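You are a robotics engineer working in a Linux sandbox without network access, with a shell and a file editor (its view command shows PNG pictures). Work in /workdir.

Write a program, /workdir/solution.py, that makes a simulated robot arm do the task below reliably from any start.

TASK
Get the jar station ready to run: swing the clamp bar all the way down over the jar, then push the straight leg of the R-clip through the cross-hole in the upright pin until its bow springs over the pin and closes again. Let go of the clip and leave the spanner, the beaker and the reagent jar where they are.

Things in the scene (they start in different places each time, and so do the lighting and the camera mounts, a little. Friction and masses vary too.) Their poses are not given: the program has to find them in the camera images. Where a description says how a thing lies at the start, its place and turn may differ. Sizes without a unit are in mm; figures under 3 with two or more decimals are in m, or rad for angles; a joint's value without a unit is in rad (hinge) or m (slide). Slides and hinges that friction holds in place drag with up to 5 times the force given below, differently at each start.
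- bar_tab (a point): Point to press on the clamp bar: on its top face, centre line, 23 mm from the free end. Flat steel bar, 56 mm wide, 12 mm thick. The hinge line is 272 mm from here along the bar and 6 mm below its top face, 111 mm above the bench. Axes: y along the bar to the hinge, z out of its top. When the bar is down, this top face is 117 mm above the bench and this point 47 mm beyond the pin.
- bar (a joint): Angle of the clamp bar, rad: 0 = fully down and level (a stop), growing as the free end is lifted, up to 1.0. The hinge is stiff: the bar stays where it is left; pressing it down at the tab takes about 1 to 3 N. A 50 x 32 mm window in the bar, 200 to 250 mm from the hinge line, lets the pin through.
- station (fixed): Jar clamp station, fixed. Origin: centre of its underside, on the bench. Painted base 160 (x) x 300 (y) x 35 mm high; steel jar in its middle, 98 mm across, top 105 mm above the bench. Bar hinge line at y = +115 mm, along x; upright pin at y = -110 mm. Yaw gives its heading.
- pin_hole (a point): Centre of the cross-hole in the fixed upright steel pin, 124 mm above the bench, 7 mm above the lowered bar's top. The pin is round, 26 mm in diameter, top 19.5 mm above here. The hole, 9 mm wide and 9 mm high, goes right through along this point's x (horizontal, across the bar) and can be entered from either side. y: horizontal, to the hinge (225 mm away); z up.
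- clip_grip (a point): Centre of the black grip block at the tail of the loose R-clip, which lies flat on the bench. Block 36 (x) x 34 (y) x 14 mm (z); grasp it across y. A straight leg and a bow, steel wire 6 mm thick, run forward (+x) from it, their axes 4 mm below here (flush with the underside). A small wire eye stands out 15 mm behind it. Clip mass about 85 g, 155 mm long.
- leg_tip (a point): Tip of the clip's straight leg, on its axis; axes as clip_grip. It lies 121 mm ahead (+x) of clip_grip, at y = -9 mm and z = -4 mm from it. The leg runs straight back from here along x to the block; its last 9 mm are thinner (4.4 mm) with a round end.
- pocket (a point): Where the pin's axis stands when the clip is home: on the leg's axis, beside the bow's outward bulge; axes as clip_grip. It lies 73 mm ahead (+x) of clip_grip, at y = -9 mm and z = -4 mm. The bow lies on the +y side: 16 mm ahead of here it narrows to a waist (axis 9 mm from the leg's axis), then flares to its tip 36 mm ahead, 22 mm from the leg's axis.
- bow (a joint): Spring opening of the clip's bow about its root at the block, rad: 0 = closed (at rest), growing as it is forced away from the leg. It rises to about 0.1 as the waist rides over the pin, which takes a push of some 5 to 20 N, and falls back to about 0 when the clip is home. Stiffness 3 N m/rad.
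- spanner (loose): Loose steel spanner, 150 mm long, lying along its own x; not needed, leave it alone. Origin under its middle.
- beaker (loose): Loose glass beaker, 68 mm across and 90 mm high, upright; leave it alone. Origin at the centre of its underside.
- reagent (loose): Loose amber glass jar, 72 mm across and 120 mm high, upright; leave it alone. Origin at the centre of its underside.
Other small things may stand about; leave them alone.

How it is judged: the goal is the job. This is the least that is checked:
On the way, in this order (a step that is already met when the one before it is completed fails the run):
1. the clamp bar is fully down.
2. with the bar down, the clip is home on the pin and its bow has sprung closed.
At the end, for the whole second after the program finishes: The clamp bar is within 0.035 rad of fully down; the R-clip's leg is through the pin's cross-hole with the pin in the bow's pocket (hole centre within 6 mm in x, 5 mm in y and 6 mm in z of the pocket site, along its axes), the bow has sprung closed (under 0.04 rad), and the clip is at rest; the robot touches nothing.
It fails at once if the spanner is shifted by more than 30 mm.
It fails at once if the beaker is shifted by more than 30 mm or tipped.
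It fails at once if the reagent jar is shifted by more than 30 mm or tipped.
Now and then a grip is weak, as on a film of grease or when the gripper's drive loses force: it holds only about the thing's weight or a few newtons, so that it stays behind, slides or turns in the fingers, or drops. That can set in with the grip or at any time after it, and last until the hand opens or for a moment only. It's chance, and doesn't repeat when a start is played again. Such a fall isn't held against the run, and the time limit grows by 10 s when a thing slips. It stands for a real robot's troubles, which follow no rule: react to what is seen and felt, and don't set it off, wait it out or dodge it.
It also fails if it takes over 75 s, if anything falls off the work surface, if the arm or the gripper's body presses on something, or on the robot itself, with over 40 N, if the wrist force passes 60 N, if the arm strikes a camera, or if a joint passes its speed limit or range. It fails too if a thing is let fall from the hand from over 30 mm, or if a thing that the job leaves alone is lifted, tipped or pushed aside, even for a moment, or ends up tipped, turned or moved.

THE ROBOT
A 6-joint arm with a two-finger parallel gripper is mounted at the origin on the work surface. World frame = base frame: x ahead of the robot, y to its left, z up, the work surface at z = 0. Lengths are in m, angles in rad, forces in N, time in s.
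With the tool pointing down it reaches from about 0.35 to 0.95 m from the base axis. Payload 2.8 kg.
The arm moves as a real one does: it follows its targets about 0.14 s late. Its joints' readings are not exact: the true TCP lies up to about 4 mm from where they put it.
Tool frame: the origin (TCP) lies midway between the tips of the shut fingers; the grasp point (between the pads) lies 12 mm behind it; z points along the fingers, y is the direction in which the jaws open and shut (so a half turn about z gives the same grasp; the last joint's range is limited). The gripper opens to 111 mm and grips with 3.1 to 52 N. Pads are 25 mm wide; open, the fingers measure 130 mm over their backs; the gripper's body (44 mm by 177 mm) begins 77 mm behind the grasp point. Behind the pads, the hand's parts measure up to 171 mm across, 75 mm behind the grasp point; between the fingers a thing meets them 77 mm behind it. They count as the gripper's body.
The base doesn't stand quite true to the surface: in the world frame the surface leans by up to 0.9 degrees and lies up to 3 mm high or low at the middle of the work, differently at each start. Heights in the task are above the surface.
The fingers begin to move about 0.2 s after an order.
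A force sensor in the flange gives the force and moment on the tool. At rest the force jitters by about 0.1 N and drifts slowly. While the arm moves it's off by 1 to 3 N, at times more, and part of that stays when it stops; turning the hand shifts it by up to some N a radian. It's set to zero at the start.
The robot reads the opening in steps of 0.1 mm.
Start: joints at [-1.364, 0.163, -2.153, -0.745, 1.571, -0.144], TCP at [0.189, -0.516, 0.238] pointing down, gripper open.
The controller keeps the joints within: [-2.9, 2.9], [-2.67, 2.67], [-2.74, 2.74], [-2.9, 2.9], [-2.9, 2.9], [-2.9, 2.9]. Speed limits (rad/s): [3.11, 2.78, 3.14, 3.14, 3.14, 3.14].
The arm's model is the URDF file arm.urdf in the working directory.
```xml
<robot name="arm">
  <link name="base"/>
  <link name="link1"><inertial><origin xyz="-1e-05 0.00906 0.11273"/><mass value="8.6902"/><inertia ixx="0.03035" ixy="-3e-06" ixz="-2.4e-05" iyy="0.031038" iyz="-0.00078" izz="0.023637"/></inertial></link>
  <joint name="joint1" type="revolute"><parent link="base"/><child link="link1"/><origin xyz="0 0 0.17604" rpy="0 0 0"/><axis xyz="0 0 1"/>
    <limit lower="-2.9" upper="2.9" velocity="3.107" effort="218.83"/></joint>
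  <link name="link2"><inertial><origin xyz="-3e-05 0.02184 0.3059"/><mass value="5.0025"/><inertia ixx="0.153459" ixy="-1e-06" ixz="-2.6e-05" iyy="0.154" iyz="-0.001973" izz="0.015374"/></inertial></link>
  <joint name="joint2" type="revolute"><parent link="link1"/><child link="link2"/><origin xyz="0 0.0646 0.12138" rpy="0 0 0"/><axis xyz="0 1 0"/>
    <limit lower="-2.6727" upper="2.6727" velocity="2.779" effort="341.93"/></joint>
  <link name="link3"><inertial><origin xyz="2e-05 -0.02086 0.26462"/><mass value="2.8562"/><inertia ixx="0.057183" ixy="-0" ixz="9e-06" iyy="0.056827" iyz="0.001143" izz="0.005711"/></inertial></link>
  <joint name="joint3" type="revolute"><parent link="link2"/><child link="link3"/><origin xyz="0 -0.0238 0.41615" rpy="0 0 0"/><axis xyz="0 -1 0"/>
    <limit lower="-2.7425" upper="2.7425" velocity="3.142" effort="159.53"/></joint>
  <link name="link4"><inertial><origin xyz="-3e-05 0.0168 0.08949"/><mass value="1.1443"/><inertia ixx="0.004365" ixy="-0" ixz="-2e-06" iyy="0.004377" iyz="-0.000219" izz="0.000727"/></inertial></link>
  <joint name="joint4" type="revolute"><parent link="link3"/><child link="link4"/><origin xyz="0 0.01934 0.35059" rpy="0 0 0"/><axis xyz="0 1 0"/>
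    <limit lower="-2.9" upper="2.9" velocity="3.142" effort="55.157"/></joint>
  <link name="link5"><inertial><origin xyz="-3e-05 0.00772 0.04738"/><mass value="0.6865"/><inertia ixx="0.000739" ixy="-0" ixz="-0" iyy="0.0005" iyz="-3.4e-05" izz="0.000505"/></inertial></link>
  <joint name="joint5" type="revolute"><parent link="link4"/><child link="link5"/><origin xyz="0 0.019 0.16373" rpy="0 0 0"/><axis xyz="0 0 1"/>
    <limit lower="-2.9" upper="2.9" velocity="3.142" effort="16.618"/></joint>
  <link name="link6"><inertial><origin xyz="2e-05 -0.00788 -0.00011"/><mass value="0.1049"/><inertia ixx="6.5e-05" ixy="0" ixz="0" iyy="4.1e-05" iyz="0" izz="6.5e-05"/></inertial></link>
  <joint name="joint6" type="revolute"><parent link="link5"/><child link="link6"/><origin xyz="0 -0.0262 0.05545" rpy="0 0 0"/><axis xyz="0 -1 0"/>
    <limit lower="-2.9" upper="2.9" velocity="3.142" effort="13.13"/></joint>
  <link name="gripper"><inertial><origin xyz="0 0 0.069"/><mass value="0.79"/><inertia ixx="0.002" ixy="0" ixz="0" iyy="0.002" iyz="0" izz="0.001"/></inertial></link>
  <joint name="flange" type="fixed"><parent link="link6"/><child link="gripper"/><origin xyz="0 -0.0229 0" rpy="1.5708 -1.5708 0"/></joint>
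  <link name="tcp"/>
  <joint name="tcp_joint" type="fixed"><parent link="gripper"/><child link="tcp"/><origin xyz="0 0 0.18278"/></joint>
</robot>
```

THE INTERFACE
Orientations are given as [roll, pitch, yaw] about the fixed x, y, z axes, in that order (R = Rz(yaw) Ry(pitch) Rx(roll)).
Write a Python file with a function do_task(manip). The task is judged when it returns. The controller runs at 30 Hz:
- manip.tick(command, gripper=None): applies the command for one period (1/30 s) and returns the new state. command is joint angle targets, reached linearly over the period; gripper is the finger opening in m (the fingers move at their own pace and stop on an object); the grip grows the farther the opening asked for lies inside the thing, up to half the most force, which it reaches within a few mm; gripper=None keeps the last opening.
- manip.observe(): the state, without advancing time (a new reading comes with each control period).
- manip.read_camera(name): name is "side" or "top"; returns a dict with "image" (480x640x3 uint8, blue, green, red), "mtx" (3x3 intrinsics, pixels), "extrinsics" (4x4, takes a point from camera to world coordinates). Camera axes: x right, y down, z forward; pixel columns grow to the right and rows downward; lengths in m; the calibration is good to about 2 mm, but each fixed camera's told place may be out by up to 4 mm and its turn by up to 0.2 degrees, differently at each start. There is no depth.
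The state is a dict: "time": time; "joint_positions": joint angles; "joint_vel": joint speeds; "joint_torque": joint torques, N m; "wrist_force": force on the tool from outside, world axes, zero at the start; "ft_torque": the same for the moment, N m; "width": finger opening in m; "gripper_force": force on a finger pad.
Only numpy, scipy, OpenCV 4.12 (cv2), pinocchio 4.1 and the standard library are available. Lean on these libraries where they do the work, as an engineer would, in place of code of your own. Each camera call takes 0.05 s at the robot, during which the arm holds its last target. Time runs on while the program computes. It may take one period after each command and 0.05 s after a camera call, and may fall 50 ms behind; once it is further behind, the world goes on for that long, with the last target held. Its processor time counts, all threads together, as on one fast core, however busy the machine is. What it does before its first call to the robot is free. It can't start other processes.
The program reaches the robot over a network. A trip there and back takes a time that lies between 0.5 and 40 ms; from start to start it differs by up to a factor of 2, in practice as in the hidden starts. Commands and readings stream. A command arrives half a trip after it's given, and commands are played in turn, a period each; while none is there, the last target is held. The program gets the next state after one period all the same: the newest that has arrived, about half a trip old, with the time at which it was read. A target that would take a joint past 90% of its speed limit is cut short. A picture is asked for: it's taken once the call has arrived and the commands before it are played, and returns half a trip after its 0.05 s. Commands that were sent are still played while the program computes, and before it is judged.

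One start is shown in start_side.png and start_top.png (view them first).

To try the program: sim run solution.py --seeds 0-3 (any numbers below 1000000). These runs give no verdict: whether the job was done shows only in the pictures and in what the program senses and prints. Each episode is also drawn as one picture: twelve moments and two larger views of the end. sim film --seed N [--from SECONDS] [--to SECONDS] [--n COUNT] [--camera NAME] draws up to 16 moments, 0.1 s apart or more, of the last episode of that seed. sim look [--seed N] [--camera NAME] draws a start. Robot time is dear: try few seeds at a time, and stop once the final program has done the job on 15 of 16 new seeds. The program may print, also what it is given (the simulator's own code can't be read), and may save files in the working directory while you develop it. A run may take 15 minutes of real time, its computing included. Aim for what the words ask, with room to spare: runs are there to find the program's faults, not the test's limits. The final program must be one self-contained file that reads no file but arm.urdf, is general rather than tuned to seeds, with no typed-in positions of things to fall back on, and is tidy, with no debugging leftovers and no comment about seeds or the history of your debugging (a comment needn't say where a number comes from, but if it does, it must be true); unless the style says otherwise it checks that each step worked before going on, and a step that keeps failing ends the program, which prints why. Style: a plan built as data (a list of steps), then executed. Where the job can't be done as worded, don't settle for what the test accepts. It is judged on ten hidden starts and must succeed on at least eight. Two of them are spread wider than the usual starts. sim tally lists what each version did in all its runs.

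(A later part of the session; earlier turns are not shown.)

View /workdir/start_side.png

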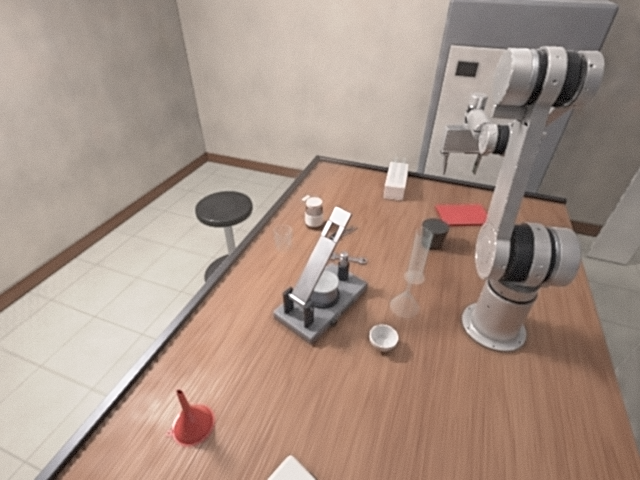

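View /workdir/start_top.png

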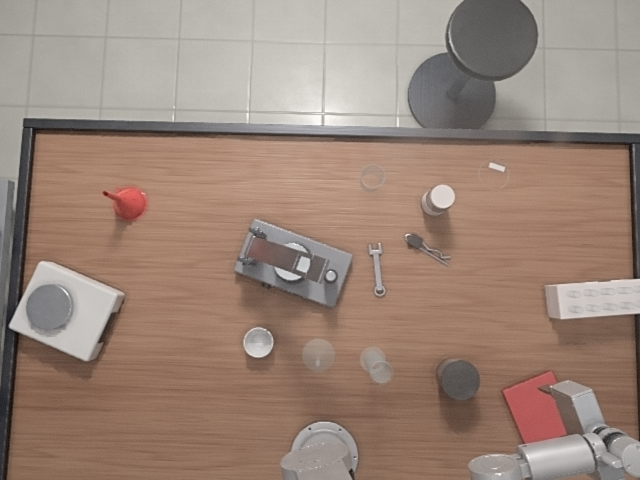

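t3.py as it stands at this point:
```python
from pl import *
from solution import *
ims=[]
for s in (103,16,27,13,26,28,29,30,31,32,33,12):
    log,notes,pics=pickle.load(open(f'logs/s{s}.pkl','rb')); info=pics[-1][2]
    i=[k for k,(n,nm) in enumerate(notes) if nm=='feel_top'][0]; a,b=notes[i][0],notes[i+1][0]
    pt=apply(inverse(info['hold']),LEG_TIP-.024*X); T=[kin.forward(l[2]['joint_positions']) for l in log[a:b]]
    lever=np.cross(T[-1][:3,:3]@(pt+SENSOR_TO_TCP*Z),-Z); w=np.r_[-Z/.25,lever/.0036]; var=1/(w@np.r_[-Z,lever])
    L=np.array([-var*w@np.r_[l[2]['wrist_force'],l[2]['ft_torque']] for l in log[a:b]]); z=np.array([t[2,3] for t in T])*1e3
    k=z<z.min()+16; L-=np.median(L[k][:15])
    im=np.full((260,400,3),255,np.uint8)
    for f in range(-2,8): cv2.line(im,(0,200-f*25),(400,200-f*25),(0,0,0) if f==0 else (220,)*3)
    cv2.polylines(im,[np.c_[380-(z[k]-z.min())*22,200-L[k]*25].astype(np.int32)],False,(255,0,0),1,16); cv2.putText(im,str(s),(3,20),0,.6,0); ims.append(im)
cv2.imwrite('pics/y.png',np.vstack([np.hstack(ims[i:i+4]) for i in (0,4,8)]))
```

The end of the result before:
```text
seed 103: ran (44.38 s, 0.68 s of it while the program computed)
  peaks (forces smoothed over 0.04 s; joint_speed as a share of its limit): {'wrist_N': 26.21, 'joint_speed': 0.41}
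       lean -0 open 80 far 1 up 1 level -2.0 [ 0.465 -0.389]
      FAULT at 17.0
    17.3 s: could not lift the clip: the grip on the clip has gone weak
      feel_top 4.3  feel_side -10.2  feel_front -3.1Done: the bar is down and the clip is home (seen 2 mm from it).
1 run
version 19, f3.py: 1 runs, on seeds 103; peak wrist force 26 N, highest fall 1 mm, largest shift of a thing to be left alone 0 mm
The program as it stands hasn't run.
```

```bash
cd /workdir && sim run solution.py --seeds 200-207 | grep -v printed; sim tally | tail -1
```

```text
seed 200: ran (41.07 s, 0.82 s of it while the program computed)
  peaks (forces smoothed over 0.04 s; joint_speed as a share of its limit): {'wrist_N': 23.21, 'joint_speed': 0.63}
    Done: the bar is down and the clip is home (seen 1 mm from it).
seed 201: ran (40.0 s, 0.78 s of it while the program computed)
  peaks (forces smoothed over 0.04 s; joint_speed as a share of its limit): {'wrist_N': 23.54, 'joint_speed': 0.44}
    Done: the bar is down and the clip is home (seen 1 mm from it).
seed 202: ran (41.07 s, 0.68 s of it while the program computed)
  peaks (forces smoothed over 0.04 s; joint_speed as a share of its limit): {'wrist_N': 24.29, 'joint_speed': 0.41}
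    Done: the bar is down and the clip is home (seen 2 mm from it).
seed 203: ran (39.14 s, 0.97 s of it while the program computed)
  peaks (forces smoothed over 0.04 s; joint_speed as a share of its limit): {'wrist_N': 23.49, 'joint_speed': 0.41}
    Done: the bar is down and the clip is home (seen 2 mm from it).
seed 204: ran (40.02 s, 0.73 s of it while the program computed)
  peaks (forces smoothed over 0.04 s; joint_speed as a share of its limit): {'wrist_N': 20.88, 'joint_speed': 0.41}
    Done: the bar is down and the clip is home (seen 3 mm from it).
seed 205: ran (39.52 s, 0.62 s of it while the program computed)
  peaks (forces smoothed over 0.04 s; joint_speed as a share of its limit): {'wrist_N': 28.01, 'joint_speed': 0.41}
    Done: the bar is down and the clip is home (seen 2 mm from it).
seed 206: ran (95.55 s, 0.93 s of it while the program computed)
  peaks (forces smoothed over 0.04 s; joint_speed as a share of its limit): {'wrist_N': 26.55, 'joint_speed': 0.66}
    31.1 s: could not feel the pin's front: nothing was felt where expected
    42.4 s: could not lift the clip: the grip on the clip is weak
    46.5 s: could not lift the clip: the grip on the clip is weak
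    57.3 s: could not feel the pin's top: nothing was felt where expected
    Done: the bar is down and the clip is home (seen 0 mm from it).
seed 207: ran (38.2 s, 0.66 s of it while the program computed)
  peaks (forces smoothed over 0.04 s; joint_speed as a share of its limit): {'wrist_N': 22.33, 'joint_speed': 0.45}
    Done: the bar is down and the clip is home (seen 1 mm from it).
seed 200 drawn, picture: /workdir/pics/film_75_200.png
seed 201 drawn, picture: /workdir/pics/film_75_201.png
seed 202 drawn, picture: /workdir/pics/film_75_202.png
seed 203 drawn, picture: /workdir/pics/film_75_203.png
seed 204 drawn, picture: /workdir/pics/film_75_204.png
seed 205 drawn, picture: /workdir/pics/film_75_205.png
seed 206 drawn, picture: /workdir/pics/film_75_206.png
seed 207 drawn, picture: /workdir/pics/film_75_207.png
8 run
version 20, solution.py as it stands: 8 runs, on seeds 200-207; peak wrist force 28 N, highest fall 60 mm, largest shift of a thing to be left alone 0 mm
```

```bash
cd /workdir && sim film --seed 206 --from 27 --to 38 --n 16 --camera side; sim film --seed 206 --from 53 --to 66 --n 16 --camera side; sim film --help 2>&1 | head -20
```

View /workdir/pics/film_75_206.png

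```text
picture: /workdir/pics/part_3_206.png
picture: /workdir/pics/part_4_206.png
usage: sim film [-h] [--seed SEED] [--from START] [--to STOP] [--n N]
                [--camera CAMERA]

options:
  -h, --help       show this help message and exit
  --seed SEED
  --from START
  --to STOP
  --n N
  --camera CAMERA
```

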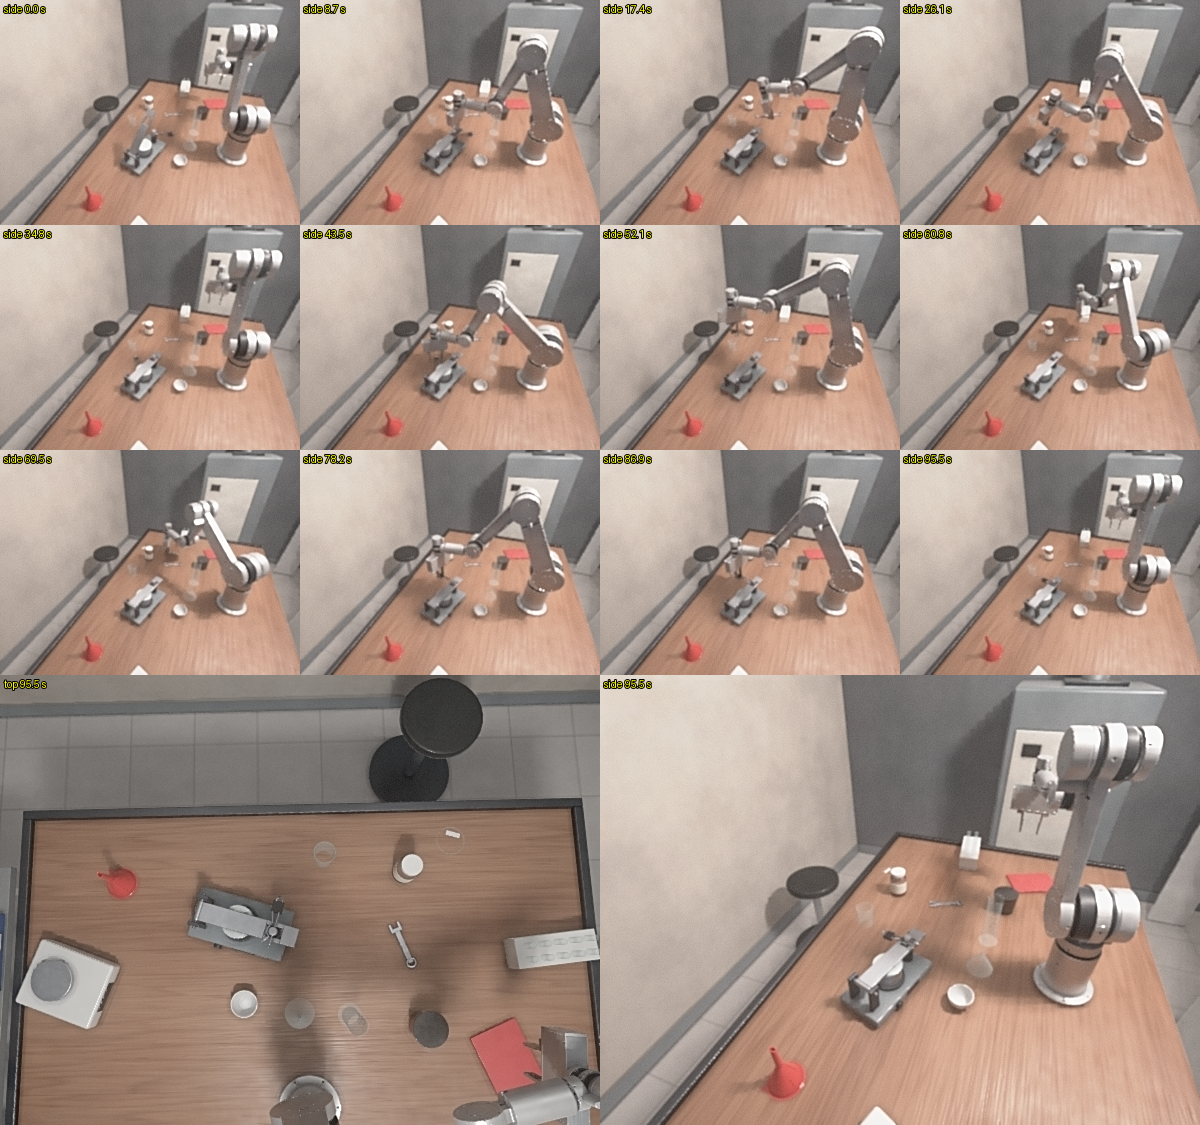

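View /workdir/pics/part_3_206.png

View /workdir/pics/part_4_206.png

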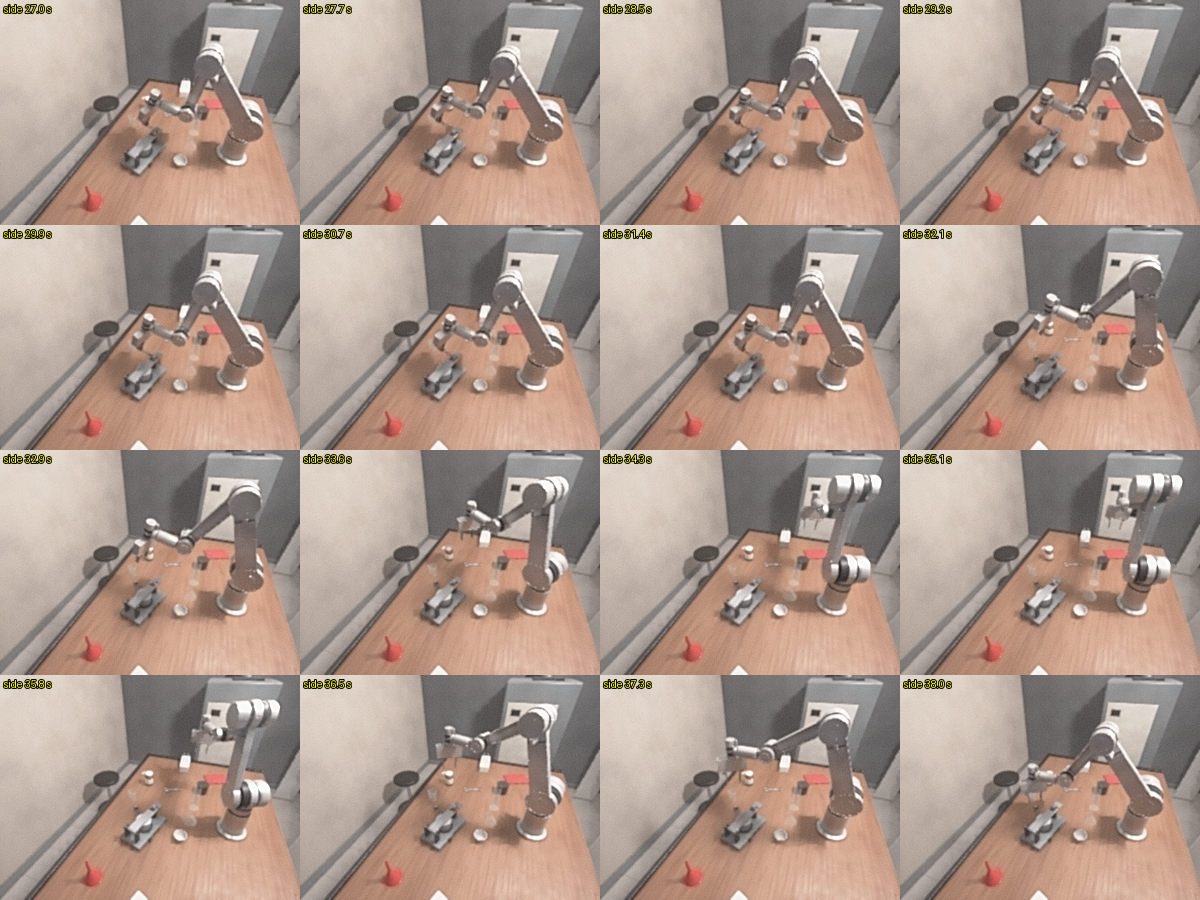

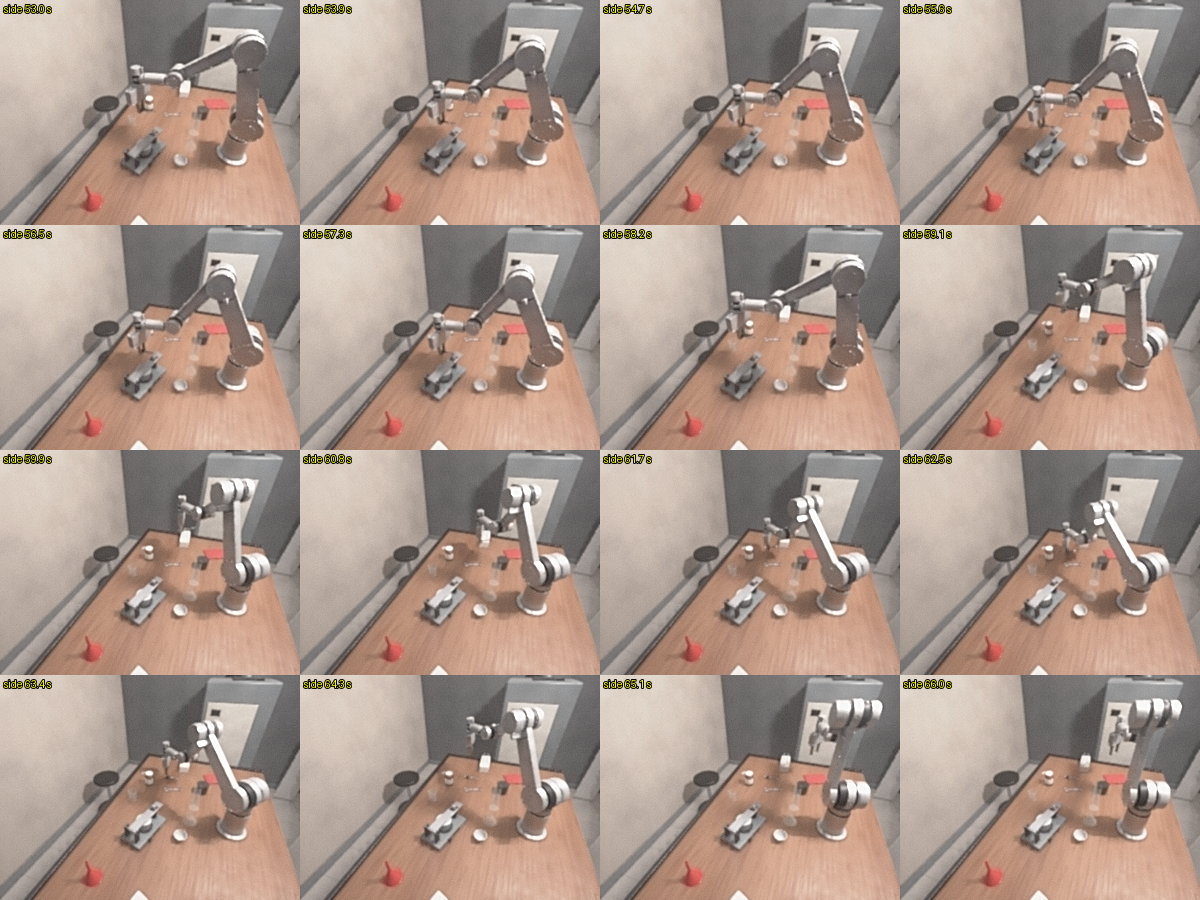

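```bash
cd /workdir && sim run solution.py --seeds 208-215 | grep -v -e printed -e drawn; sim tally | tail -1; python3 - <<'E'
import cv2,glob,numpy as np
ims=[]
for s in range(200,216):
    f=sorted(glob.glob(f'pics/film_*_{s}.png'))[-1]; im=cv2.imread(f)[675:,:600][110:380,130:500]
    im=cv2.resize(im,None,fx=1.33,fy=1.33,interpolation=cv2.INTER_CUBIC); cv2.putText(im,str(s),(3,20),0,.7,(0,255,0),2); ims.append(im)
cv2.imwrite('pics/y.png',np.vstack([np.hstack(ims[i:i+4]) for i in range(0,16,4)]))
E
```

View /workdir/pics/y.png

```text
seed 208: ran (40.04 s, 0.43 s of it while the program computed)
  peaks (forces smoothed over 0.04 s; joint_speed as a share of its limit): {'wrist_N': 25.65, 'joint_speed': 0.65}
    Done: the bar is down and the clip is home (seen 0 mm from it).
seed 209: ran (38.87 s, 0.34 s of it while the program computed)
  peaks (forces smoothed over 0.04 s; joint_speed as a share of its limit): {'wrist_N': 25.91, 'joint_speed': 0.41}
    Done: the bar is down and the clip is home (seen 1 mm from it).
seed 210: ran (39.74 s, 0.38 s of it while the program computed)
  peaks (forces smoothed over 0.04 s; joint_speed as a share of its limit): {'wrist_N': 27.66, 'joint_speed': 0.64}
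    Done: the bar is down and the clip is home (seen 2 mm from it).
seed 211: ran (40.0 s, 1.23 s of it while the program computed)
  peaks (forces smoothed over 0.04 s; joint_speed as a share of its limit): {'wrist_N': 21.51, 'joint_speed': 0.6}
    Done: the bar is down and the clip is home (seen 1 mm from it).
seed 212: ran (38.87 s, 0.47 s of it while the program computed)
  peaks (forces smoothed over 0.04 s; joint_speed as a share of its limit): {'wrist_N': 20.66, 'joint_speed': 0.65}
    Done: the bar is down and the clip is home (seen 2 mm from it).
seed 213: ran (39.8 s, 0.45 s of it while the program computed)
  peaks (forces smoothed over 0.04 s; joint_speed as a share of its limit): {'wrist_N': 23.16, 'joint_speed': 0.66}
    Done: the bar is down and the clip is home (seen 3 mm from it).
seed 214: ran (38.58 s, 0.67 s of it while the program computed)
  peaks (forces smoothed over 0.04 s; joint_speed as a share of its limit): {'wrist_N': 24.44, 'joint_speed': 0.41}
    Done: the bar is down and the clip is home (seen 1 mm from it).
seed 215: ran (59.73 s, 1.62 s of it while the program computed)
  peaks (forces smoothed over 0.04 s; joint_speed as a share of its limit): {'wrist_N': 22.59, 'joint_speed': 0.66}
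    22.4 s: could not feel the pin's top: nothing was felt where expected
    Done: the bar is down and the clip is home (seen 2 mm from it).
8 run
version 20, solution.py as it stands: 16 runs, on seeds 200-215; peak wrist force 28 N, highest fall 60 mm, largest shift of a thing to be left alone 0 mm
```

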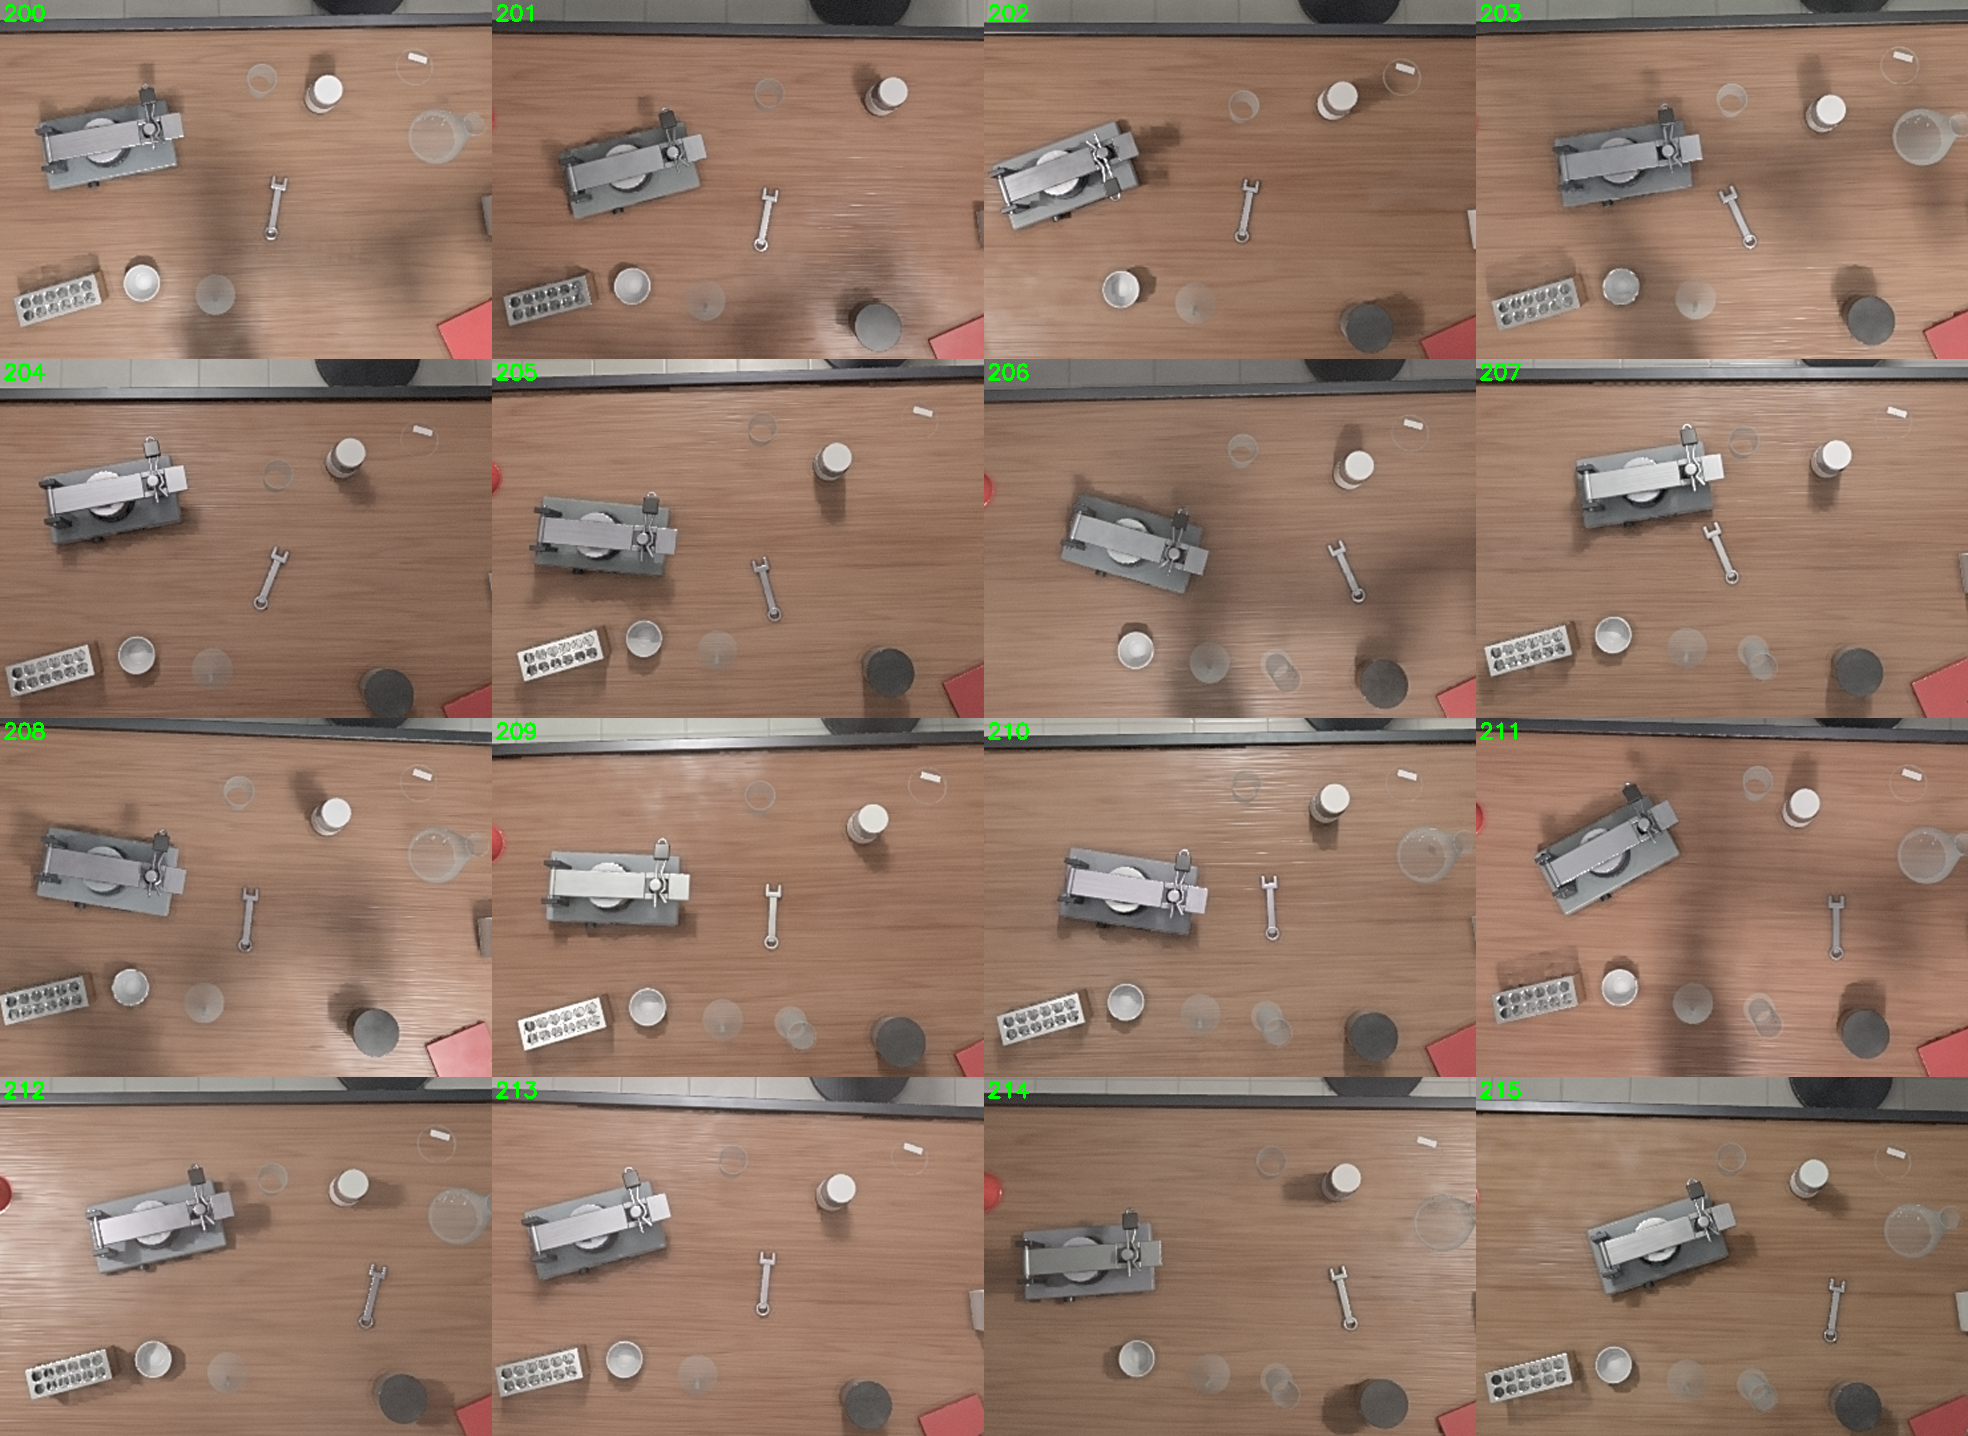

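```bash
cd /workdir && sim tally; grep -n -i -E 'seed|debug|open\(.*["'"'"']|pickle' solution.py; grep -n 'print(' solution.py; wc -l solution.py
```

```text
versions 1-8: 41 runs
version 9, f4.py: 1 runs, on seeds 25; peak wrist force 30 N, highest fall 0 mm, largest shift of a thing to be left alone 0 mm
version 10, f2.py: 1 runs, on seeds 23; peak wrist force 27 N, highest fall 3 mm, largest shift of a thing to be left alone 0 mm
version 11, f3.py: 1 runs, on seeds 24; peak wrist force 37 N, highest fall 36 mm, largest shift of a thing to be left alone 0 mm
version 12, f4.py: 1 runs, on seeds 25; peak wrist force 30 N, highest fall 1 mm, largest shift of a thing to be left alone 0 mm
version 13, dev.py: 8 runs, on seeds 26-33; peak wrist force 28 N, highest fall 3 mm, largest shift of a thing to be left alone 2 mm
version 14, dev.py: 2 runs, on seeds 13,27; peak wrist force 24 N, highest fall 4 mm, largest shift of a thing to be left alone 0 mm
version 15, dev.py: 3 runs, on seeds 16,27,103; peak wrist force 26 N, highest fall 2 mm, largest shift of a thing to be left alone 0 mm
version 16, solution.py: 6 runs, on seeds 100-105; peak wrist force 30 N, highest fall 2 mm, largest shift of a thing to be left alone 0 mm
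version 17, f2.py: 1 runs, on seeds 103; peak wrist force 26 N, highest fall 17 mm, largest shift of a thing to be left alone 0 mm
version 18, f2.py: 1 runs, on seeds 103; peak wrist force 38 N, highest fall 2 mm, largest shift of a thing to be left alone 0 mm
version 19, f3.py: 1 runs, on seeds 103; peak wrist force 26 N, highest fall 1 mm, largest shift of a thing to be left alone 0 mm
version 20, solution.py as it stands: 16 runs, on seeds 200-215; peak wrist force 28 N, highest fall 60 mm, largest shift of a thing to be left alone 0 mm
1021:            print(f"{job.arm.state['time']:.1f} s: could not {step.name}: {why}")
1023:                print("Giving up: there is nothing left to try for this step.")
1031:                print(f"Giving up: the recovery failed too: {why}")
1033:    print(f"Done: the bar is down and the clip is home (seen {abs(job.depth - HOME_DEPTH) / MM:.0f} mm from it).")
1033 solution.py
```

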